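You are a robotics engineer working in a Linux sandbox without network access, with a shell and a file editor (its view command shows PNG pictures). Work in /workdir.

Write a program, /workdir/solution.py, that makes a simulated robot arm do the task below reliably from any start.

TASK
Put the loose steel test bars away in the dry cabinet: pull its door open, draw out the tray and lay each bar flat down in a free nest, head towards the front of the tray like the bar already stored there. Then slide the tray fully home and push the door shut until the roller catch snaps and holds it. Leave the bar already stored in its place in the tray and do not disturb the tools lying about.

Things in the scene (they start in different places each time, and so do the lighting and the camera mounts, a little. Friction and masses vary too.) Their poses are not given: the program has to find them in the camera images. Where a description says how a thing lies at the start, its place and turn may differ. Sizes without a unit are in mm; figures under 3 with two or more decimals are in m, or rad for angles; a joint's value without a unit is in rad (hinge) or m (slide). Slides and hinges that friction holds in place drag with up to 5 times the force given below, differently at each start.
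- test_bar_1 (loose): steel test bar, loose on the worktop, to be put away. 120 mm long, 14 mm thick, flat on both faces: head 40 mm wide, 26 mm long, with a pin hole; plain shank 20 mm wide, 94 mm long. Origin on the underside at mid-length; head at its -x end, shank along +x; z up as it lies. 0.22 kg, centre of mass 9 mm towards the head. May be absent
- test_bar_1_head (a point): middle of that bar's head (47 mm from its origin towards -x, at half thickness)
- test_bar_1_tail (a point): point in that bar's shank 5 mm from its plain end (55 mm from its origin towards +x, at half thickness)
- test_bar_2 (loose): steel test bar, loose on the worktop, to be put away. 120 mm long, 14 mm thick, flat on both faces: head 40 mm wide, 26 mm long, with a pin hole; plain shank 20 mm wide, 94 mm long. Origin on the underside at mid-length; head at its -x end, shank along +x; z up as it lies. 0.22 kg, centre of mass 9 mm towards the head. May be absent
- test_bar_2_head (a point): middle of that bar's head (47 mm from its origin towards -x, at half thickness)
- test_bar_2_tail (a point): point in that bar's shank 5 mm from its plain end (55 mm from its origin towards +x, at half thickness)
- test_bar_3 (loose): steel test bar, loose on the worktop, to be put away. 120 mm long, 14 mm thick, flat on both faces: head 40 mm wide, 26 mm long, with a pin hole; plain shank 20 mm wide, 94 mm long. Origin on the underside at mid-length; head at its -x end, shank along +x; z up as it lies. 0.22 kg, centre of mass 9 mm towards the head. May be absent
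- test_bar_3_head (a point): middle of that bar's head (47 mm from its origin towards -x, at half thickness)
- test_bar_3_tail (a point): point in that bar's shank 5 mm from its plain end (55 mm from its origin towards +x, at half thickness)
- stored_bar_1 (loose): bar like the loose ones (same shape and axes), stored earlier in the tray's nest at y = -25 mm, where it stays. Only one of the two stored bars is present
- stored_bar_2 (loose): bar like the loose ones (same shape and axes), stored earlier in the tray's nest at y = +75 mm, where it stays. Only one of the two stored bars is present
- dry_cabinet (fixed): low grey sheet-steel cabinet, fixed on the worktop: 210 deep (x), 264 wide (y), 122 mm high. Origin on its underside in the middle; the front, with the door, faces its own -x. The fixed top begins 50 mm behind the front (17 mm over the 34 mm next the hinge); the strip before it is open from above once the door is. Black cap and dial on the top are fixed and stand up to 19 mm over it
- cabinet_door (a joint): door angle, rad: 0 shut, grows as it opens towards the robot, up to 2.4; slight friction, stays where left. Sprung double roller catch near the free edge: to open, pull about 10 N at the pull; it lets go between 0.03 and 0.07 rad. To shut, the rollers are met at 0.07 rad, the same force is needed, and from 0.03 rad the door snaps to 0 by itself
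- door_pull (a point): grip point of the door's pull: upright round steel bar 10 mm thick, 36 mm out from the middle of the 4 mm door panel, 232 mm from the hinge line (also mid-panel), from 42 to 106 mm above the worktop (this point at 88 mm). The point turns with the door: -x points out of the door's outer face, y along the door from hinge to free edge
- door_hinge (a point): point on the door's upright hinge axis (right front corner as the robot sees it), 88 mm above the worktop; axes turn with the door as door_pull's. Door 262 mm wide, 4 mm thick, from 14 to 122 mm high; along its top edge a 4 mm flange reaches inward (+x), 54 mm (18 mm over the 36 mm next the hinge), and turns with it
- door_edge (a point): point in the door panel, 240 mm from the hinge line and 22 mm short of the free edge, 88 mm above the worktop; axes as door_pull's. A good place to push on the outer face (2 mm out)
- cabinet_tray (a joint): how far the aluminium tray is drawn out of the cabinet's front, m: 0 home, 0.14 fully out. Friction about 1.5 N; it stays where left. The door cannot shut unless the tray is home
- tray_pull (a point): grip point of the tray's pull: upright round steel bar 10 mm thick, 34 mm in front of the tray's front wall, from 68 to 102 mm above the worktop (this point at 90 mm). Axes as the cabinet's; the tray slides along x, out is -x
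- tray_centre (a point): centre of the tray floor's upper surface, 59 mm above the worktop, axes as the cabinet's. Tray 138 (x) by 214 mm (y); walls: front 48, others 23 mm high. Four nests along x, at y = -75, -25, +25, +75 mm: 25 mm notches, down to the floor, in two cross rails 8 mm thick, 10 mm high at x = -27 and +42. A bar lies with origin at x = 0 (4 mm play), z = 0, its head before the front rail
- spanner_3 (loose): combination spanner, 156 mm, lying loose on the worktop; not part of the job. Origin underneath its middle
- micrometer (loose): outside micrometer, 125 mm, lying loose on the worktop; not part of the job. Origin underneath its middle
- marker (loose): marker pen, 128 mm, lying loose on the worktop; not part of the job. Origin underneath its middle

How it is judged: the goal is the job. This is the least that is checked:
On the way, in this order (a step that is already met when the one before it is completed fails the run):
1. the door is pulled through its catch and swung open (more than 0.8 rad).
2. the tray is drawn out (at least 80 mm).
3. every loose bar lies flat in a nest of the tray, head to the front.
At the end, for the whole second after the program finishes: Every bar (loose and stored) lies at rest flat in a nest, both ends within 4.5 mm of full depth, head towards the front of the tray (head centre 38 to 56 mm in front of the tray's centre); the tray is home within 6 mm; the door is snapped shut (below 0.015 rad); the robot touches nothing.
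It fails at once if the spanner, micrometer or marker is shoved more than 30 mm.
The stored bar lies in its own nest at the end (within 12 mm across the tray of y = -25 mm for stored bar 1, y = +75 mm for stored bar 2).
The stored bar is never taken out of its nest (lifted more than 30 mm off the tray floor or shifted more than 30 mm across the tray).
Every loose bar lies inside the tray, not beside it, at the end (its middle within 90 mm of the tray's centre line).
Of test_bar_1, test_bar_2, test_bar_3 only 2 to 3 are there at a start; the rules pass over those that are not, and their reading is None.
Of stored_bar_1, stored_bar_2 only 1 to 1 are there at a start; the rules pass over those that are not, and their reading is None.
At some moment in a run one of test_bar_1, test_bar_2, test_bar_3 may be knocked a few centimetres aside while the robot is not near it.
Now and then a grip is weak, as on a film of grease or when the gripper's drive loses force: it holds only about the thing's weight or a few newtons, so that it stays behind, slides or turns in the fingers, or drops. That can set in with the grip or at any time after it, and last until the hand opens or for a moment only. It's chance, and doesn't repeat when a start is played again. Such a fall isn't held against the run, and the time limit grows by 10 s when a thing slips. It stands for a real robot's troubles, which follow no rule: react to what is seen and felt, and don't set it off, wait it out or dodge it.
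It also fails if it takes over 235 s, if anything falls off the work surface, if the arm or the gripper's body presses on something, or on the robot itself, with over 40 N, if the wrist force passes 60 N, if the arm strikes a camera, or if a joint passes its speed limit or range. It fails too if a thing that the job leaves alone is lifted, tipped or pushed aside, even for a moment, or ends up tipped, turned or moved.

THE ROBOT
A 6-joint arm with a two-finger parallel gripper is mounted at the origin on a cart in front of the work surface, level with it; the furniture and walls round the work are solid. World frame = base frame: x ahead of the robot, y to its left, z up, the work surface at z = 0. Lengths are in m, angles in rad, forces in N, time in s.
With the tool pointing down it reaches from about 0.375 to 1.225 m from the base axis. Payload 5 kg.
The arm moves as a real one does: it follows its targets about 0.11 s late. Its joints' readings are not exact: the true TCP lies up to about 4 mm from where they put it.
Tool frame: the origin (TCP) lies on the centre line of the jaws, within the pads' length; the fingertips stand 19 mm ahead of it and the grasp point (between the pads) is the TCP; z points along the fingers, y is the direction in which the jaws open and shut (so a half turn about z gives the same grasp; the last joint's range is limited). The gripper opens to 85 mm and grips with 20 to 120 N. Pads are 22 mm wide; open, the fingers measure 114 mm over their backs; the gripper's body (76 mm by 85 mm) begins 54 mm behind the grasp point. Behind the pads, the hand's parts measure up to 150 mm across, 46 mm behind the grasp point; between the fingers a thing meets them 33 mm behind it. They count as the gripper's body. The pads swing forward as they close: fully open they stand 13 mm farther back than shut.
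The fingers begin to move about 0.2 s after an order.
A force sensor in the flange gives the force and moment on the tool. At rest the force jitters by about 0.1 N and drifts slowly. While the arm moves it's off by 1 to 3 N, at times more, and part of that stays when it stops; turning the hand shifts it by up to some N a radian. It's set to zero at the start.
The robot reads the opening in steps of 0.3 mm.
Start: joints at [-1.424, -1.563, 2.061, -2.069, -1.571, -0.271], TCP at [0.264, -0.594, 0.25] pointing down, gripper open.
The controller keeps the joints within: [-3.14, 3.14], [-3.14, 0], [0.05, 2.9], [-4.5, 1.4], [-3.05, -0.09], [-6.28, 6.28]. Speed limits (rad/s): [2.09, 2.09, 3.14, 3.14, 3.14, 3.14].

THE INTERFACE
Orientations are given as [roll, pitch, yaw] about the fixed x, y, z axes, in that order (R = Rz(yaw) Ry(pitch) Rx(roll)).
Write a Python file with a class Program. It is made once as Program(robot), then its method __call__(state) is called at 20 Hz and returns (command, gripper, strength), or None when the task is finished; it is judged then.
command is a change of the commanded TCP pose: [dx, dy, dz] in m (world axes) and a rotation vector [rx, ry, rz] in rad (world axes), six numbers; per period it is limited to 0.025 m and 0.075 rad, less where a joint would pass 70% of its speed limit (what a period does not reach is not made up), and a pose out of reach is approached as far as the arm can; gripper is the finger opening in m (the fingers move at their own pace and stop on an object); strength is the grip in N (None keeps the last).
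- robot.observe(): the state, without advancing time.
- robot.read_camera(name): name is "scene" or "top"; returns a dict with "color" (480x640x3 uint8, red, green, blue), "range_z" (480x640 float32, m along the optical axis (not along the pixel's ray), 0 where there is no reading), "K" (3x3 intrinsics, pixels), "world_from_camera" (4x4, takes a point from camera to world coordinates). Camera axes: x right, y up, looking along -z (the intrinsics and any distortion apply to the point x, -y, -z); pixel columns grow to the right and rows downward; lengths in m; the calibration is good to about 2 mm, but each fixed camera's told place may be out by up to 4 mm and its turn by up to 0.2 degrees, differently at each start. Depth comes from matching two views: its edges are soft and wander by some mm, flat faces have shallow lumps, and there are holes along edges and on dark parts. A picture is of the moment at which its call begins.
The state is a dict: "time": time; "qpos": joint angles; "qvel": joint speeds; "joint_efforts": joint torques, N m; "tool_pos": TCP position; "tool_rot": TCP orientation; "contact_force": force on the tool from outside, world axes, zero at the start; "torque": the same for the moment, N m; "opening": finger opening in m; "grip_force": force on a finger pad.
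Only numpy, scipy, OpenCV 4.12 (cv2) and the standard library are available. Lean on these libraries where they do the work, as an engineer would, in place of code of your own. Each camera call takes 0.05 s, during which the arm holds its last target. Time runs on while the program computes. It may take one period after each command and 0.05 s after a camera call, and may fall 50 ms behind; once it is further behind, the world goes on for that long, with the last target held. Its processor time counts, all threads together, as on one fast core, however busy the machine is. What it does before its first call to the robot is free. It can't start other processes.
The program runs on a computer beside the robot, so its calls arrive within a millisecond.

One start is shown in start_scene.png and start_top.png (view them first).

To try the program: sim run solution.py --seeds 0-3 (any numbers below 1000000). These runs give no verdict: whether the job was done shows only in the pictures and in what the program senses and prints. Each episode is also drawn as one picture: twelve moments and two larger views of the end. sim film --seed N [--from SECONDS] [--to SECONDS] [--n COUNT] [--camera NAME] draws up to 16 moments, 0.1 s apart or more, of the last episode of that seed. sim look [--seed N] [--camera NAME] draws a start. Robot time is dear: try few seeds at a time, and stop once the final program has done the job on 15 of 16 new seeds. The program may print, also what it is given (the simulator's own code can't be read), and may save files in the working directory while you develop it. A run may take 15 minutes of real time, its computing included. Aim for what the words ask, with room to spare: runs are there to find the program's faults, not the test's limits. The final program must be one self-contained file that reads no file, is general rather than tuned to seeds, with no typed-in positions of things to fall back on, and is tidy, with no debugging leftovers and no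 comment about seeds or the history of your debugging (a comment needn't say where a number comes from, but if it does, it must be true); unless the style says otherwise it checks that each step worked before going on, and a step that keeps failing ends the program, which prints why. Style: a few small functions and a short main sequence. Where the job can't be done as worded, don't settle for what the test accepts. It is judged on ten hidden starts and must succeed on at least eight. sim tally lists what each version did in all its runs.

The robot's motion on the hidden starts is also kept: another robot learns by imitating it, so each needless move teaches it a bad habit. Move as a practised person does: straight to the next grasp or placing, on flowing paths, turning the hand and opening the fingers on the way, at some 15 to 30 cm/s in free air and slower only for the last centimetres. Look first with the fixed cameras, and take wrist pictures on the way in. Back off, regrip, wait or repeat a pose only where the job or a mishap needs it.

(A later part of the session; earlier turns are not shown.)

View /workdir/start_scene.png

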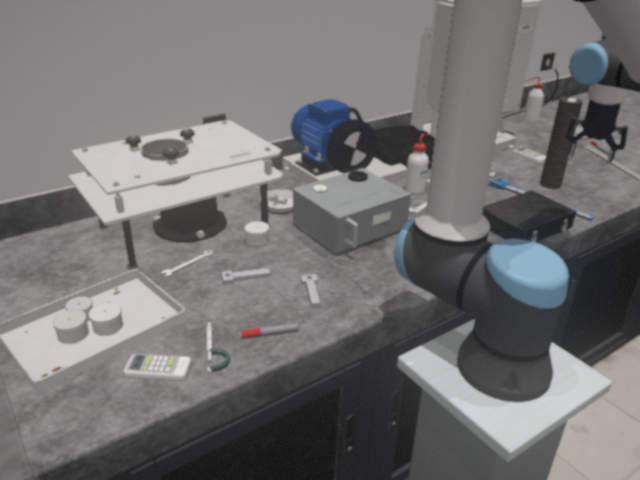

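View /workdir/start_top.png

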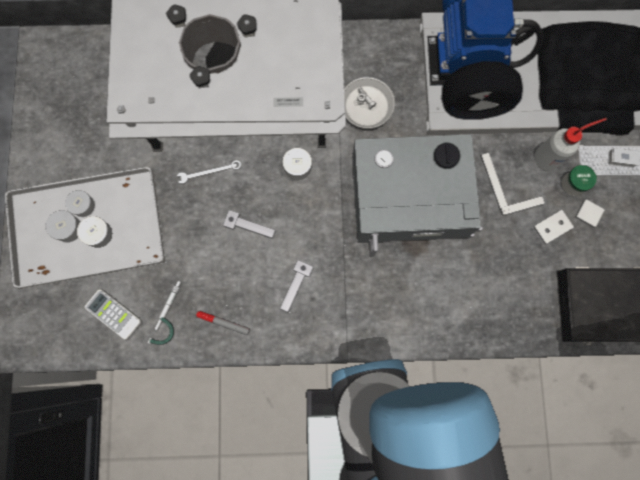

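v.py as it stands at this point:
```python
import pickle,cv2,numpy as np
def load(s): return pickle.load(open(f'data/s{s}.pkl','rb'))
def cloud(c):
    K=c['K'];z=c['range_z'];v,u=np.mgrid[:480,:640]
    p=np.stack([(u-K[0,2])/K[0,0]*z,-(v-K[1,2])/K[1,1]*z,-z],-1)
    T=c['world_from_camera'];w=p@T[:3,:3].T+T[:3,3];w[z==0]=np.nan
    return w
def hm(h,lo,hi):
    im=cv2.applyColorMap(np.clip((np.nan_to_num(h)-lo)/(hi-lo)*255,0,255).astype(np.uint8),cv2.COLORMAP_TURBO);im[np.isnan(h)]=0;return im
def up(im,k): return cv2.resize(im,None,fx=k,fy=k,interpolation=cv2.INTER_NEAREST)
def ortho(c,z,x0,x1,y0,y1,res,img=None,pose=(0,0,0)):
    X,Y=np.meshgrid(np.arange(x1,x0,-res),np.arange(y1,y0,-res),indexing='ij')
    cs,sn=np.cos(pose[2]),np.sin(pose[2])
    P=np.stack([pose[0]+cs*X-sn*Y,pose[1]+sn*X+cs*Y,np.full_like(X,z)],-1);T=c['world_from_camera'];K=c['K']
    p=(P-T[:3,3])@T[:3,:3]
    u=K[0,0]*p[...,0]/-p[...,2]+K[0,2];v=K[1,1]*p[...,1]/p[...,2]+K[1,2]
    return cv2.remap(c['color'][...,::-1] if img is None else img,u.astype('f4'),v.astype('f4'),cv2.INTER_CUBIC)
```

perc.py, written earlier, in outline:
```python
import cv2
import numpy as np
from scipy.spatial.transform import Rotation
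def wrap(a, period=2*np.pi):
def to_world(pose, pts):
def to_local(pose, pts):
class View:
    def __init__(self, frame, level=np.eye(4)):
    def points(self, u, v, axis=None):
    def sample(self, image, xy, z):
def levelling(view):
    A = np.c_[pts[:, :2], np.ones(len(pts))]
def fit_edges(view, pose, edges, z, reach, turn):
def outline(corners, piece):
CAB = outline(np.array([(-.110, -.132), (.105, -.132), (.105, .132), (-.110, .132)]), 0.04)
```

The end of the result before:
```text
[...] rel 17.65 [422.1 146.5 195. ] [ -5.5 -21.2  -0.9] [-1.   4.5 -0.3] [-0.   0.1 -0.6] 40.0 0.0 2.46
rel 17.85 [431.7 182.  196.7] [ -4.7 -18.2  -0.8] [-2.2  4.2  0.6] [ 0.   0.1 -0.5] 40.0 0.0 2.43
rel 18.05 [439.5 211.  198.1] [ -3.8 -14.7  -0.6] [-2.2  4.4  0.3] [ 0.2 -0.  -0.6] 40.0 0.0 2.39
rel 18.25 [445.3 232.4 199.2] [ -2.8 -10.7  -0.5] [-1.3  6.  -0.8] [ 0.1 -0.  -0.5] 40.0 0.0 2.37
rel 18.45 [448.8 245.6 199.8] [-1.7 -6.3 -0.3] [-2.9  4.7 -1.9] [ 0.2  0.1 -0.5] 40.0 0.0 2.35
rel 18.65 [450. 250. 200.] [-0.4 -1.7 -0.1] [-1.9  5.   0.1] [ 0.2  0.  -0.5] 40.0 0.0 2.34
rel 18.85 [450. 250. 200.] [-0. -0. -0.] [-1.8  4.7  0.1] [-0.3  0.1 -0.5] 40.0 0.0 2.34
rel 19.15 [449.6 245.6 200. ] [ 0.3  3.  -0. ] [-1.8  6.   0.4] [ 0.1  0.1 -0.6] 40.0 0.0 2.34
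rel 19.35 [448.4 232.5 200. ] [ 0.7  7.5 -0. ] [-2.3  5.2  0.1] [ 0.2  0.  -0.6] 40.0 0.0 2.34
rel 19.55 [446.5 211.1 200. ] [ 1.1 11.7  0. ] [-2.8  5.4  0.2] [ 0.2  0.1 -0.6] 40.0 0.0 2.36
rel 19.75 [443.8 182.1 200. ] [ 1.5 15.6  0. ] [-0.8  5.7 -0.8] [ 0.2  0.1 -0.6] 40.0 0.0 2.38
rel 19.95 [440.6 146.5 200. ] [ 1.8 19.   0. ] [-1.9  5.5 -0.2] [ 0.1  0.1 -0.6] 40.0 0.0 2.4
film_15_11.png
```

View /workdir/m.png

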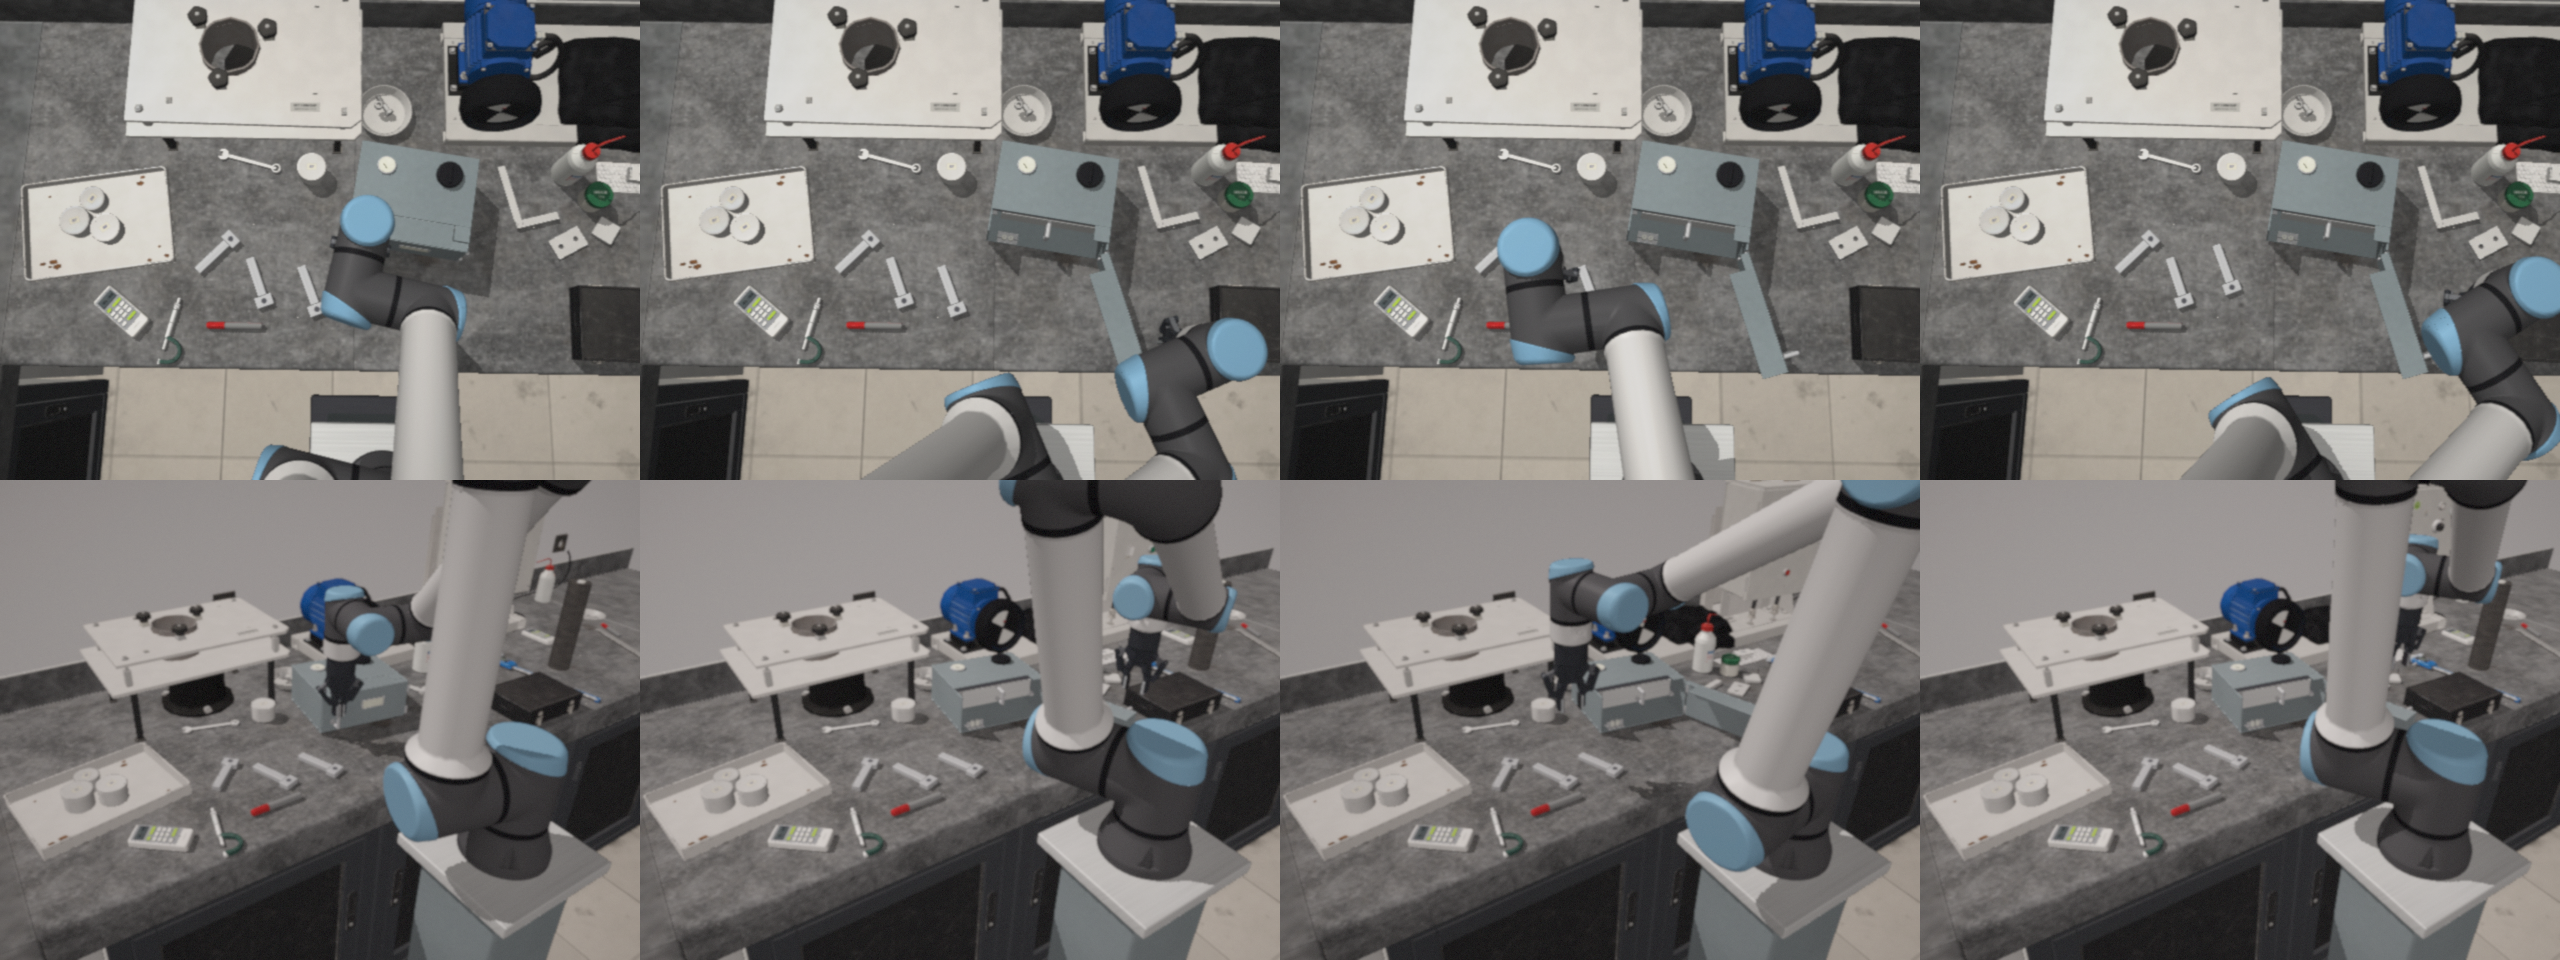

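```bash
cd /workdir; python3 - <<'E'
from v import *
from perc import *
np.set_printoptions(precision=2,suppress=True,linewidth=200)
log,pics,cab,L=pickle.load(open('e1.pkl','rb'))
hinge=to_world(cab,[-.108,-.132])
R=[]
for t,c,s in log:
    if t=='swing':
        p=to_local(np.r_[hinge,cab[2]],s['tool_pos'][:2]);a=np.arctan2(-p[0],p[1]);F=np.array([-s['torque'][1],s['torque'][0]])/.265
        u=(s['tool_pos'][:2]-hinge)/np.linalg.norm(p)
        R.append((a,(np.linalg.norm(p)-np.hypot(.036,.232))*1e3,F@u,F@[-u[1],u[0]],s['tool_rot'][2]-cab[2]-a+.154))
R=np.array(R);print(R[::5]);y=R[:,1]+R[:,2]/60
for A in (np.c_[-np.sin(R[:,0]),np.cos(R[:,0])],np.c_[-np.sin(R[:,0]),np.cos(R[:,0]),np.ones(len(R))]):
    co=np.linalg.lstsq(A,y,rcond=None)[0];print(co,np.std(A@co-y))
c=pics['right'][0];V=View(c,L);c=dict(c,world_from_camera=V.T)
cv2.imwrite('m.png',np.hstack([ortho(c,.102,-.2,.0,-.17,.17,.0004,pose=cab),hm(ortho(c,.102,-.2,.0,-.17,.17,.0004,pose=cab,img=V.height),0,.13)]))
E
```

View /workdir/m.png

```text
[[  0.15   3.15   1.32   3.62   0.  ]
 [  0.15   3.13   1.2  -15.59   0.  ]
 [  0.17   3.15  -1.07  -8.85   0.  ]
 [  0.21   3.11  -0.61   6.56   0.  ]
 [  0.26   3.01   0.5   -1.86   0.  ]
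 [  0.33   2.98  -0.09  -1.91   0.  ]
 [  0.41   2.86  -0.76  -2.07   0.  ]
 [  0.5    2.68  -1.26  -2.24   0.  ]
 [  0.61   2.46  -1.59  -2.43   0.  ]
 [  0.72   2.18  -3.93  -2.69   0.  ]
 [  0.84   1.8   -4.48  -2.95   0.  ]
 [  0.97   1.31  -5.91  -3.31   0.  ]
 [  1.1    0.64  -5.37  -3.61   0.  ]
 [  1.23   0.    -7.71  -3.83   0.  ]
 [  1.36  -0.67  -8.34  -3.96   0.  ]
 [  1.49  -1.37  -7.49  -4.24  -0.  ]
 [  1.61  -1.98  -7.56  -4.35  -0.  ]
 [  1.72  -2.49  -7.26  -4.41  -0.  ]
 [  1.82  -2.95  -4.34  -4.4   -0.  ]
 [  1.91  -3.26  -5.23  -4.38  -0.  ]
 [  1.99  -3.52  -3.94  -4.33  -0.  ]
 [  2.06  -3.7   -3.81  -4.23  -0.  ]
 [  2.11  -3.85  -2.97  -4.19  -0.  ]
 [  2.14  -3.94  -2.67  -4.17  -0.  ]
 [  2.15  -4.01  -2.63  -4.2   -0.  ]
 [  2.16  -4.03  -2.17  -4.2   -0.  ]]
[1.91 4.  ] 0.30070038781690067
[ 0.44  4.64 -1.27] 0.13403828896211936
```

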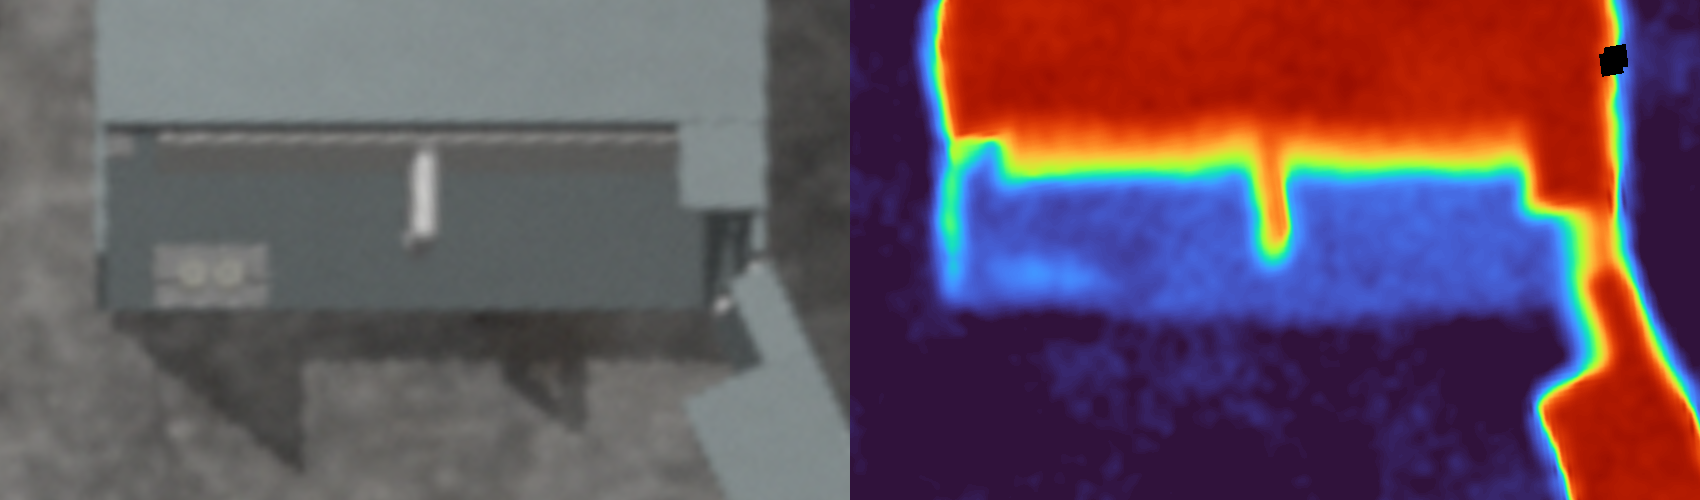

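```bash
cd /workdir; cat >> perc.py <<'E'

BAR = np.array([(-.06,-.02),(-.034,-.02),(-.034,-.01),(.06,-.01),(.06,.01),(-.034,.01),(-.034,.02),(-.06,.02)])
BAR_EDGES = outline(BAR, 0.024)
CELL = 0.003
def grid(x0,x1,y0,y1,cell):
    return np.stack(np.meshgrid(np.arange(x0,x1+cell/2,cell),np.arange(y0,y1+cell/2,cell),indexing='ij'),-1)
def in_bar(p, grow=0.):
    x,y=p[...,0],np.abs(p[...,1])
    return (np.abs(x)<.06+grow)&((y<.01+grow)|((y<.02+grow)&(x<-.034+grow)))
def templates():
    out=[]
    for yaw in np.arange(48)*np.pi/24:
        p=to_local(np.array([0,0,yaw]),grid(-.075,.075,-.075,.075,CELL))
        shape=cv2.GaussianBlur(in_bar(p).astype(np.float32),(0,0),1.3)
        out.append((yaw,shape,in_bar(p,.011).astype(np.float32)))
    return out
TEMPL=templates()
def find_bars(view, box, thr=0.0):
    xy=grid(*box,CELL)
    h=np.clip(np.nan_to_num(view.sample(view.height,xy,.012),nan=0)/.014,-.3,2).astype(np.float32)
    cost=np.array([(cv2.filter2D(h*h,-1,w)-2*cv2.filter2D(h,-1,w*s)+(w*s*s).sum())/w.sum() for _,s,w in TEMPL])
    best=cost.min(0); out=[]
    for _ in range(6):
        i=np.unravel_index(best.argmin(),best.shape)
        pose=np.r_[xy[i],TEMPL[cost[:,i[0],i[1]].argmin()][0]]
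        c=best[i]
        best[in_bar(to_local(pose,xy),.015)]=9
        p,sc=fit_edges(view,pose,BAR_EDGES,.014,.007,.14)
        head=view.sample(view.colour,to_world(p,grid(-.056,-.038,-.016,.016,.002)),.014).mean(2)
        hole=head[3:7,7:10].mean()/np.median(head)
        out.append((p,c,sc,hole))
    return out
E
python3 - <<'E'
from v import *
from perc import *
import time
np.set_printoptions(precision=1,suppress=True,linewidth=200)
ims=[]
for s in range(12):
    d=load(s);row=[]
    for cam in ('top','scene'):
        c=d[cam][0];L=levelling(View(c));V=View(c,L);t=time.time();B=find_bars(V,(.25,.8,-.4,.65));t=time.time()-t
        print(s,cam,round(t,3),' | '.join('%s %.3f %.1f %.2f'%(p*[1e3,1e3,57.3],c,sc,h) for p,c,sc,h in B[:5]))
        c=dict(c,world_from_camera=V.T)
        for p,*_ in B[:3]:
            im=ortho(c,.014,-.075,.075,-.04,.04,.0005,pose=p)
            cv2.polylines(im,[np.rint(np.c_[.04-BAR[:,1],.075-BAR[:,0]]/.0005).astype('i4')],True,(0,0,255),1);row.append(im)
    ims.append(np.hstack(row))
cv2.imwrite('m.png',np.vstack([np.hstack(ims[i:i+2]) for i in range(0,12,2)]))
E
```

View /workdir/m.png

```text
0 top 0.278 [496.8 114.1 200.5] 0.021 19.2 0.56 | [590.8 237.7 170.8] 0.024 19.1 0.56 | [461.5 313.2 333.8] 0.029 21.8 0.55 | [ 625.1 -371.2  280. ] 0.064 11.2 1.02 | [338.2 317.7  74.5] 0.070 6.9 1.15
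0 scene 0.27 [452.5 310.  334. ] 0.021 12.3 0.77 | [581.3 234.4 171.3] 0.031 10.3 0.83 | [329.2 319.  257.5] 0.042 6.4 1.00 | [488.4 110.8 200.5] 0.114 9.6 0.83 | [378.8 341.7 339. ] 0.132 6.2 1.00
1 top 0.272 [432.3 182.4 278.3] 0.023 15.4 0.62 | [424.6 440.3 214.5] 0.029 16.0 0.63 | [369.  300.7  82.5] 0.059 7.2 1.00 | [557.7 270.1 173.3] 0.066 14.8 0.63 | [ 621.3 -371.9  104.3] 0.075 14.2 1.19
1 scene 0.266 [563.4 266.7 173.3] 0.037 10.7 0.84 | [436.5 178.4 278.3] 0.040 9.9 0.80 | [368.1 301.8  74.3] 0.042 6.9 1.04 | [428.8 437.3 214.8] 0.089 10.8 0.76 | [366.8 504.   -9. ] 0.126 8.5 1.03
2 top 0.271 [575.2 279.6 342.3] 0.022 19.2 0.59 | [424.  343.8  87.3] 0.032 20.5 0.60 | [ 623.8 -376.7  104.3] 0.057 13.9 1.09 | [316.8 290.6  92.8] 0.062 7.5 1.20 | [567.5 504.8   8.8] 0.075 10.1 0.95
2 scene 0.278 [571.  285.  342.3] 0.018 12.1 0.78 | [311.5 302.6 271.3] 0.038 6.9 1.01 | [419.1 349.4  87.2] 0.046 11.4 0.78 | [349.6 478.6 336. ] 0.115 8.2 1.30 | [559.6 121.  132.5] 0.152 2.1 1.00
3 top 0.28 [471.2 263.8 140.8] 0.017 16.4 0.55 | [436.7 475.7  93.7] 0.018 18.4 0.56 | [563.2 348.1 153.8] 0.034 15.5 0.57 | [350.  301.4  97. ] 0.057 7.2 1.07 | [ 624.5 -371.8  285. ] 0.067 13.7 0.98
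3 scene 0.277 [557.3 354.  153.8] 0.026 11.1 0.77 | [465.4 269.6 140.8] 0.033 11.4 0.77 | [343.5 310.1 277.3] 0.051 7.0 1.03 | [431.3 480.9  94. ] 0.058 12.2 0.71 | [698.5 516.1 189.2] 0.116 8.3 1.05
4 top 0.278 [418.9 351.  158. ] 0.026 20.1 0.55 | [537.6 239.2 151.3] 0.026 17.6 0.56 | [331.4 296.2  98. ] 0.046 8.2 1.15 | [ 619.2 -371.1  284.3] 0.072 14.1 0.99 | [719.9 631.5  97.8] 0.095 8.7 0.93
4 scene 0.277 [535.  243.8 151.8] 0.017 10.9 0.81 | [415.2 354.9 158.3] 0.018 13.0 0.75 | [327.  305.7 277.3] 0.042 7.4 1.02 | [351.6 492.5 359.5] 0.101 7.5 0.73 | [789.5 312.9 345.5] 0.125 7.1 1.01
5 top 0.277 [541.4 321.7 215.8] 0.018 18.2 0.54 | [491.9 392.4  63.2] 0.027 18.4 0.54 | [350.7 281.5 101.2] 0.061 7.9 1.17 | [ 694.4 -302.2  193.8] 0.076 15.4 1.21 | [725.1 614.9  97.8] 0.082 9.0 0.81
5 scene 0.275 [491.  396.3  63.3] 0.044 12.2 0.78 | [541.6 326.4 216. ] 0.049 11.7 0.81 | [348.3 294.8 106. ] 0.067 8.4 1.13 | [325.1 262.3 145.8] 0.135 3.4 1.09 | [488.9 318.6 303.5] 0.146 4.4 1.03
6 top 0.278 [377.  316.6 124.8] 0.017 20.0 0.55 | [584.2 235.6 316. ] 0.017 18.8 0.56 | [466.2 400.8  -4.5] 0.026 18.5 0.55 | [298.9 349.  107.8] 0.069 7.3 0.92 | [ 660.5 -311.1   15. ] 0.083 14.0 1.06
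6 scene 0.277 [378.6 317.2 125. ] 0.021 13.9 0.75 | [467.6 401.7 355. ] 0.022 13.5 0.71 | [584.1 237.3 316. ] 0.026 12.6 0.79 | [298.9 340.2 280.8] 0.058 5.6 1.01 | [595.3 274.4   6.2] 0.123 4.1 0.85
7 top 0.277 [422.7 269.2  68.5] 0.012 16.0 0.57 | [588.4 342.8 264.8] 0.020 16.2 0.56 | [452.3 418.7 160.2] 0.027 16.1 0.56 | [ 620.8 -372.4  284.5] 0.057 13.1 1.04 | [328.6 224.  255.3] 0.062 7.1 0.93
7 scene 0.281 [455.3 419.7 159.8] 0.025 12.0 0.75 | [329.3 225.5  74.3] 0.034 7.2 1.10 | [424.6 269.2  68.3] 0.043 10.7 0.77 | [591.3 343.3 264. ] 0.061 10.9 0.80 | [658.3 503.6   8.8] 0.136 8.1 0.84
8 top 0.279 [439.3 428.8  83.5] 0.022 24.0 0.53 | [444.2 212.6  81.5] 0.025 21.0 0.51 | [356.1 291.1  77.8] 0.048 8.4 1.15 | [ 624.7 -376.   280. ] 0.087 12.1 1.02 | [602.4 509.9   8.8] 0.093 7.9 1.00
8 scene 0.279 [441.7 216.   81.8] 0.033 10.8 0.77 | [437.  432.   83.5] 0.035 12.3 0.74 | [352.8 298.2  78.2] 0.043 7.2 1.13 | [347.5 477.2 300.8] 0.085 8.1 1.32 | [406.  413.5 135.5] 0.133 5.8 0.96
9 top 0.278 [549.2 342.  189.3] 0.026 19.0 0.56 | [508.2 207.4  93.8] 0.033 20.7 0.54 | [620.8 516.4 189.7] 0.074 7.0 1.01 | [ 627.6 -373.4  104.3] 0.074 15.0 1.21 | [735.6 586.   98.8] 0.091 9.0 1.00
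9 scene 0.275 [536.2 342.  188.8] 0.021 12.4 0.77 | [343.7 324.4 250.8] 0.027 7.3 1.01 | [495.2 207.3  93.7] 0.029 11.1 0.80 | [397.5 354.2 348. ] 0.131 6.0 0.98 | [347.6 489.6 148.2] 0.132 8.1 1.40
10 top 0.277 [490.3 382.2 235.8] 0.017 13.2 0.64 | [574.  307.3  37. ] 0.027 12.9 0.63 | [ 622.7 -375.4  280. ] 0.046 12.5 1.02 | [347.  303.7  69.8] 0.048 7.0 1.07 | [637.3 512.2 187.3] 0.096 6.3 1.00
10 scene 0.278 [486.  387.1 234.8] 0.033 8.7 0.82 | [341.4 311.9  69.2] 0.044 6.2 1.08 | [569.2 312.8  36.5] 0.046 8.7 0.83 | [752.1 354.  316.8] 0.118 5.0 1.12 | [769.6 371.5 354.3] 0.124 4.5 1.03
11 top 0.273 [443.3 168.3  21.2] 0.024 20.4 0.54 | [460.8 289.7  20.2] 0.026 21.3 0.54 | [528.  389.7 136. ] 0.041 19.8 0.55 | [355.1 342.  268.5] 0.052 7.3 0.88 | [ 621.2 -375.4  103.8] 0.061 13.8 1.15
11 scene 0.271 [527.1 391.3 136.2] 0.029 11.5 0.76 | [443.2 169.9  21.5] 0.046 8.7 0.77 | [355.4 347.4 274.5] 0.054 5.8 0.97 | [460.6 291.6  20.5] 0.066 9.5 0.76 | [356.6 484.3 344.8] 0.134 8.7 1.35
```

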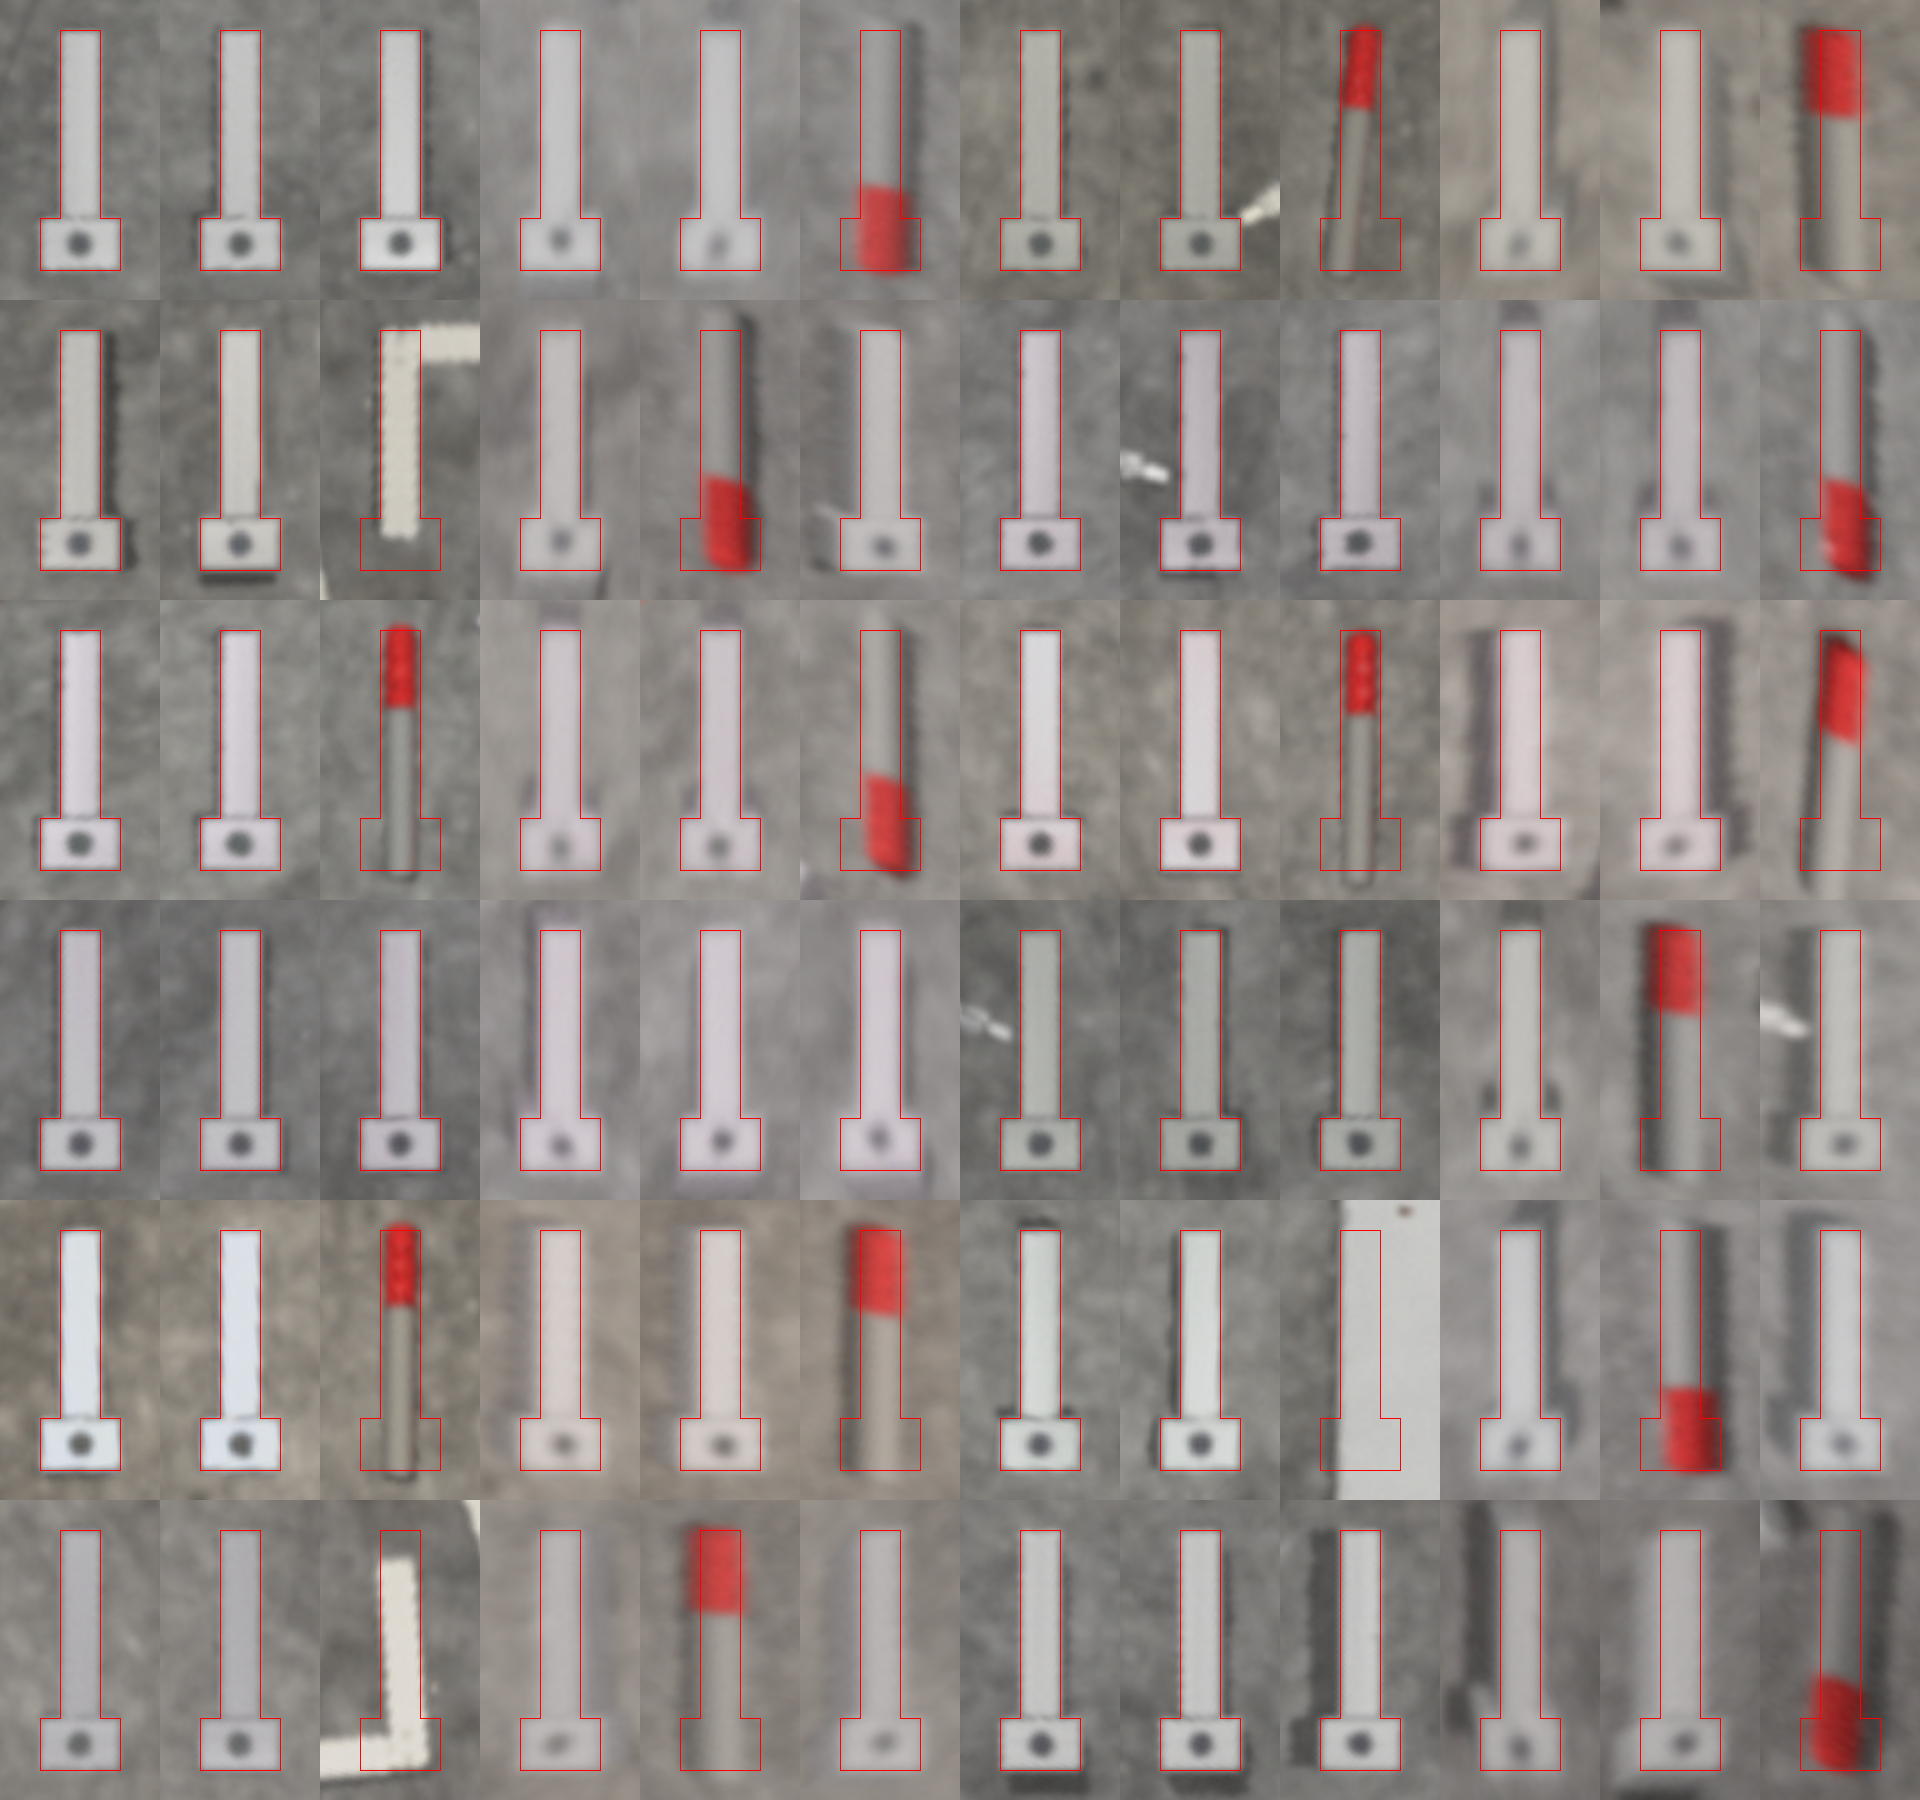

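```bash
cd /workdir; cat > solution.py <<'E'
"""Put the loose test bars away in the dry cabinet.

Everything is located with the top camera. The arm feels the door pull's arc and the tray's pull, which
tells it how far the camera's world is shifted from its own. Plane poses are (x, y, yaw), hand poses
(x, y, z, yaw) with the tool pointing down; units are m, rad, N and s.
"""
from collections import namedtuple

import cv2
import numpy as np
from scipy.spatial.transform import Rotation

cv2.setNumThreads(1)

# Cabinet, in its own frame
CABINET_TOP = 0.122
CABINET_OUTLINE = [(-0.110, -0.132), (0.105, -0.132), (0.105, 0.132), (-0.110, 0.132)]  # with the door shut
HINGE = np.array([-0.108, -0.132])
DOOR_PULL = np.array([-0.036, 0.232])  # from the hinge, turning with the door
DOOR_PUSH = np.array([-0.013, 0.185])  # TCP when the side of the shut fingers touches the door
TRAY_PULL_X = -0.091                   # tray home
TRAY_TRAVEL = 0.140
TRAY_OUT_X = -0.128                    # tray's centre when fully out
TRAY_FLOOR = 0.059
NESTS = (-0.075, -0.025, 0.025, 0.075)

# Bar, in its own frame
BAR_THICK = 0.014
BAR_HOLE_X = -0.047
BAR_OUTLINE = [(-0.06, -0.02), (-0.034, -0.02), (-0.034, -0.01), (0.06, -0.01),
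               (0.06, 0.01), (-0.034, 0.01), (-0.034, 0.02), (-0.06, 0.02)]

# Hand
DT = 0.05
FAST, MEDIUM, SLOW, CREEP = 0.28, 0.18, 0.05, 0.015
TURN_RATE = 1.4
YAW_RANGE = (-5.2, 4.9)  # keeps the last joint within its range anywhere over the work
SENSOR_LEVER = 0.265     # from the force sensor to the pads
FINGER_STIFFNESS = 60e3
YIELD = 2e-5             # m per N and period by which the hand gives way to a side force
PULL_GRIPPED = 0.009     # opening read on a pull
PULL_Z = 0.095
CLEAR_Z = 0.170          # fingertips and a held bar pass over the cabinet
GRIP_Z = 0.022           # TCP above the underside of a gripped bar
TRIES = 4

Bar = namedtuple("Bar", "pose top slope")


class Failed(Exception):
    """A step did not work and cannot be put right."""


# ---------------------------------------------------------------- geometry

def wrap(angle, period=2 * np.pi):
    return (angle + period / 2) % period - period / 2


def axes(yaw):
    """Rows are the x and y axes of a frame turned by yaw."""
    return np.array([[np.cos(yaw), np.sin(yaw)], [-np.sin(yaw), np.cos(yaw)]])


def to_world(pose, points):
    return np.asarray(points) @ axes(pose[-1]) + pose[:2]


def to_local(pose, points):
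    return (np.asarray(points) - pose[:2]) @ axes(pose[-1]).T


def grid(x0, x1, y0, y1, cell=0.002):
    xs, ys = np.arange(x0, x1 + cell / 2, cell), np.arange(y0, y1 + cell / 2, cell)
    return np.stack(np.meshgrid(xs, ys, indexing="ij"), -1)


def split_outline(corners, length):
    """A polygon as an array of short edges."""
    edges = []
    for a, b in zip(np.array(corners), np.roll(corners, -1, 0)):
        points = np.linspace(a, b, 1 + max(1, round(np.linalg.norm(b - a) / length)))
        edges += zip(points[:-1], points[1:])
    return np.array(edges)


def at_height(pose, z):
    return np.array([pose[0], pose[1], z, pose[3]])


def blend(points, speeds):
    """One target per period along the waypoints, with rounded corners and soft start and stop."""
    points = np.array(points, float)
    legs = np.diff(points, axis=0)
    spans = np.maximum(np.linalg.norm(legs[:, :3], axis=1) / speeds, np.abs(legs[:, 3]) / TURN_RATE)
    knots = np.r_[0, np.cumsum(spans + 1e-6)]
    window = np.hanning(10)[1:-1]
    times = np.arange(2 - len(window), knots[-1] / DT + len(window)) * DT
    return np.stack([np.convolve(np.interp(times, knots, column), window / window.sum(), "valid")
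                     for column in points.T], 1)


CABINET_EDGES = split_outline(CABINET_OUTLINE, 0.04)
BAR_EDGES = split_outline(BAR_OUTLINE, 0.024)


# ---------------------------------------------------------------- vision

class View:
    """One camera picture, with a correction applied to the camera's told pose."""

    def __init__(self, frame, correction):
        self.K, self.T = frame["K"], correction @ frame["world_from_camera"]
        self.colour = frame["color"].astype(np.float32)
        self.grey = cv2.cvtColor(self.colour, cv2.COLOR_RGB2GRAY)
        weight = cv2.GaussianBlur((frame["range_z"] > 0).astype(np.float32), (5, 5), 1.0)
        self.depth = cv2.GaussianBlur(frame["range_z"], (5, 5), 1.0) / np.where(weight > 0.1, weight, np.nan)
        self.height = self.points(*np.indices(self.depth.shape))[..., 2].astype(np.float32)

    def points(self, v, u):
        """World points of the pixels in rows v and columns u."""
        K = self.K
        rays = np.stack([(u - K[0, 2]) / K[0, 0], (K[1, 2] - v) / K[1, 1], -np.ones(u.shape)], -1)
        return (rays * self.depth[v, u, None]) @ self.T[:3, :3].T + self.T[:3, 3]

    def sample(self, image, xy, z):
        """Values of an image where it shows a 2-D array of world points at height z."""
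        p = (np.dstack([xy, np.broadcast_to(z, xy.shape[:2])]) - self.T[:3, 3]) @ self.T[:3, :3]
        u = self.K[0, 2] - self.K[0, 0] * p[..., 0] / p[..., 2]
        v = self.K[1, 2] + self.K[1, 1] * p[..., 1] / p[..., 2]
        return cv2.remap(image, np.float32(u), np.float32(v), cv2.INTER_LINEAR, borderMode=cv2.BORDER_REPLICATE)


def levelling(view):
    """Correction of the camera's pose that puts the worktop at z = 0."""
    points = view.points(*np.indices(view.depth.shape)[:, ::3, ::3]).reshape(-1, 3)
    rows, plane = np.c_[points[:, :2], np.ones(len(points))], np.zeros(3)
    for tolerance in (0.012, 0.005, 0.003):
        near = np.abs(points[:, 2] - rows @ plane) < tolerance
        plane = np.linalg.lstsq(rows[near], points[near, 2], rcond=None)[0]
    eye, correction = view.T[:3, 3], np.eye(4)
    correction[:3, :3] = Rotation.from_rotvec([-plane[1], plane[0], 0]).as_matrix()
    correction[:3, 3] = eye - correction[:3, :3] @ eye - [0, 0, plane @ [eye[0], eye[1], 1]]
    return correction


def fit_edges(view, pose, edges, z, reach, turn):
    """Shift an outline at height z by up to reach and turn it by up to turn, onto the colour edges."""
    step, half = 0.00025, 6
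    along = edges[:, 1] - edges[:, 0]
    normal = along @ axes(np.pi / 2) / np.linalg.norm(along, axis=1)[:, None]
    lever = np.sum(edges.mean(1) @ axes(np.pi / 2) * normal, 1)
    on_edge = np.linspace(edges[:, 0], edges[:, 1], 7, axis=1)
    for scale in (1, 0.25):
        n = int((1.5 * reach + turn * np.abs(lever).max()) * scale / step) + 2 * half
        across = on_edge[:, :, None] + np.arange(-n, n + 1)[:, None] * step * normal[:, None, None]
        strips = view.sample(view.colour, to_world(pose, across).reshape(-1, 2 * n + 1, 2), z)
        profile = strips.reshape(len(edges), 7, -1, 3).mean(1)
        contrast = np.linalg.norm(profile[:, 2 * half:] - profile[:, :-2 * half], axis=2) ** 0.7
        moves = (np.indices((17, 17, 17)).reshape(3, -1).T / 8 - 1) * scale * (reach, reach, turn)
        shift = np.rint(moves @ np.c_[normal, lever].T / step).astype(int) + n - half
        best = moves[contrast[np.arange(len(edges)), shift].sum(1).argmax()]
        pose = np.r_[to_world(pose, best[:2]), pose[2] + best[2]]
    return pose


def find_cabinet(view):
    """Pose of the shut cabinet: the patch of its height and size."""
    mask = np.uint8(np.abs(view.height - CABINET_TOP - 0.005) < 0.018)
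    count, labels = cv2.connectedComponents(cv2.morphologyEx(mask, cv2.MORPH_OPEN, np.ones((9, 9))))
    for label in range(1, count):
        centre, size, angle = cv2.minAreaRect(np.float32(view.points(*np.nonzero(labels == label))[:, :2]))
        if np.abs(np.sort(size) - np.ptp(CABINET_OUTLINE, axis=0)).max() < 0.025:
            yaw = wrap(np.radians(angle) + (np.pi / 2 if size[0] > size[1] else 0), np.pi)
            return fit_edges(view, np.r_[centre, yaw], CABINET_EDGES, CABINET_TOP, 0.008, 0.05)
    raise Failed("the cabinet is not to be seen")


# ---------------------------------------------------------------- arm

class Arm:
    """Hand targets and readings. Motions are generators that yield one target per period."""

    def __init__(self, state):
        self.state = state
        self.target = self.pose
        self.opening, self.strength = state["opening"], 20
        self.tare()

    @property
    def pose(self):
        return np.r_[self.state["tool_pos"], self.state["tool_rot"][2]]

    @property
    def force(self):
        return self.state["contact_force"] - self.zero["contact_force"]

    @property
    def side_force(self):
        """Horizontal force on the pads, from the moment, which drifts less than the force does."""
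        moment = self.state["torque"] - self.zero["torque"]
        return np.array([-moment[1], moment[0]]) / SENSOR_LEVER

    def tare(self):
        self.zero = self.state

    def facing(self, yaw):
        """The nearest hand yaw that puts the jaws as yaw does."""
        options = wrap(yaw) + np.pi * np.arange(-2, 3)
        options = options[(options > YAW_RANGE[0]) & (options < YAW_RANGE[1])]
        return options[np.abs(options - self.target[3]).argmin()]

    def wait(self, seconds):
        for _ in range(round(seconds / DT)):
            yield self.target

    def move(self, legs, stop=lambda: False):
        """Flow through the (pose, speed) legs. Returns False if stop() cut the move short."""
        for target in blend([self.target] + [pose for pose, _ in legs], [speed for _, speed in legs]):
            if stop():
                return False
            yield target
        return True

    def grip_pull(self):
        """Close gently on a pull, centring the hand on it by feel."""
        yield from self.wait(0.15)
        self.tare()
        jaw, touched, self.strength = np.r_[axes(self.target[3])[1], 0, 0], False, 20
        for _ in range(60):
            self.opening = max(self.opening - 0.0012, 0)
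            push, slack = self.side_force @ jaw[:2], self.state["opening"] - PULL_GRIPPED
            if slack < 0.001 and (self.opening < 0.002 and abs(push) < 3):
                break
            shift = push * YIELD if slack < 0.001 else 0
            if not touched and abs(push) > 2 and slack >= 0.001:
                touched, shift = True, np.sign(push) * slack / 2
            yield self.target + shift * jaw
        self.opening, self.strength = 0, 60
        yield from self.wait(0.1)
E
cat > e2.py <<'E'
import pickle
class Program:
    def __init__(s, robot):
        s.r=robot; s.arm=Arm(robot.observe()); s.g=s.main(); s.log=[]; s.pics={}; s.tag=''
    def __call__(s, st):
        a=s.arm;a.state=st
        t=next(s.g,None)
        s.log.append((s.tag,a.target.copy(),st))
        if t is None:
            pickle.dump((s.log,s.pics,s.cab,s.L),open('e2_%d.pkl'%(s.cab[1]*-1000),'wb')); return None
        d=t-a.target; a.target=t.copy()
        return np.r_[d[:3],0,0,d[3]], a.opening, a.strength
    def pic(s,n):
        s.pics[n]=(s.r.read_camera('top'),s.r.read_camera('scene'),s.arm.state)
    def main(s):
        A=s.arm
        c=s.r.read_camera('top'); s.L=levelling(View(c,np.eye(4))); cab=s.cab=find_cabinet(View(c,s.L))
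        hinge=to_world(cab,HINGE)
        P=lambda a,r=0: np.r_[to_world(np.r_[hinge,cab[2]+a],DOOR_PULL*(1+r/.2348)),.095,cab[2]+a]
        A.opening=.032; s.tag='go'
        yield from A.move([(at_height(P(0),CLEAR_Z),FAST),(P(0),MEDIUM)])
        s.tag='grip'; yield from A.grip_pull()
        r=np.linalg.norm(A.target[:2]-hinge)-.2348
        s.tag='swing'
        for a in blend([[0,0,0,0],[.08,0,0,0],[2.2,0,0,0]],[.25,.9])[:,0]:
            u=(A.pose[:2]-hinge)/.2348
            r+=A.side_force@u*YIELD
            yield P(a,r)
        A.opening=.03; s.tag='rel'; yield from A.wait(.25); s.pic('open')
        T=lambda x,y=0,z=PULL_Z: np.r_[to_world(cab,[x,y]),z,cab[2]+np.pi]
        yield from A.move([(at_height(A.target,CLEAR_Z),MEDIUM),(T(TRAY_PULL_X,0,CLEAR_Z),FAST),(T(TRAY_PULL_X),MEDIUM)])
        s.tag='grip2'; yield from A.grip_pull()
        y=to_local(cab,A.target[:2])[1]; s.tag='draw'
        for x in blend([[0,0,0,0],[.130,0,0,0],[.15,0,0,0]],[.15,CREEP])[:,0]:
            y+=A.side_force@axes(cab[2])[1]*YIELD
            if A.force[:2]@axes(cab[2])[0]>15: break
            yield T(TRAY_PULL_X-x,y)
        s.tag='rel2'
        yield np.r_[A.pose[:2],A.target[2:]]
        A.opening=.03; yield from A.wait(.35); s.pic('tray')
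        yield from A.move([(at_height(A.target,CLEAR_Z),MEDIUM)]);yield from A.wait(.15); s.pic('trayup')
        yield from A.move([(np.r_[.33,-.3,.2,A.target[3]],FAST)]);yield from A.wait(.15); s.pic('aside')
        yield from A.move([(T(-.133,.025,.17),FAST),(T(-.133,.025,.11),MEDIUM)]);yield from A.wait(.15); s.pic('nest')
        yield from A.move([(T(-.133,.025,.17),FAST),(np.r_[.48,.3,.17,A.target[3]],FAST),(np.r_[.48,.3,.06,A.target[3]],FAST)]);yield from A.wait(.15); s.pic('bar')
E
cat solution.py e2.py > run_e2.py; sim run run_e2.py --seeds 7,10 2>&1 | tail -20; ls *.pkl
cat > a2.py <<'E'
import sys,glob
from v import *
from solution import *
np.set_printoptions(precision=1,suppress=True,linewidth=200)
rows=[];r2=[]
for f in glob.glob('e2_*.pkl'):
    log,pics,cab,L=pickle.load(open(f,'rb'));hinge=to_world(cab,HINGE);R=[]
    for i,(t,c,s) in enumerate(log):
        F=np.array([-s['torque'][1],s['torque'][0]])/.265
        if t.startswith('grip') or t=='draw' or t=='rel2' and log[i-8][0]=='draw' or t=='swing' and i%4==0: print(t,round(s['time'],2),to_local(cab,c[:2])*1e3,to_local(cab,s['tool_pos'][:2])*1e3,s['contact_force'],F,round(s['opening']*1e3,1),round(s['grip_force'],1))
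        if t=='swing':
            p=to_local(np.r_[hinge,cab[2]],s['tool_pos'][:2]);a=np.arctan2(-p[0],p[1]);u=(s['tool_pos'][:2]-hinge)/np.linalg.norm(p)
            R.append((a,(np.linalg.norm(p)-np.hypot(.036,.232))*1e3+F@u/60))
    R=np.array(R);y=R[:,1]
    for A in (np.c_[-np.sin(R[:,0]),np.cos(R[:,0])],np.c_[-np.sin(R[:,0]),np.cos(R[:,0]),np.ones(len(R))]):
        co=np.linalg.lstsq(A,y,rcond=None)[0];print(co,np.std(A@co-y))
    o=[]
    for k in ('tray','trayup','aside','nest','bar'):
        c=pics[k][0];V=View(c,L);c=dict(c,world_from_camera=V.T)
        o.append(ortho(c,.073,-.3,0,-.2,.2,.001,pose=cab))
        if k=='aside': r2.append(np.hstack([ortho(c,.073,-.26,-.04,-.15,.15,.00033333,pose=cab),hm(ortho(c,.073,-.26,-.04,-.15,.15,.00033333,pose=cab,img=V.height),.05,.11)]))
    rows.append(np.hstack(o))
cv2.imwrite('m.png',np.vstack(rows));cv2.imwrite('m2.png',np.vstack(r2))
E
python3 a2.py
```

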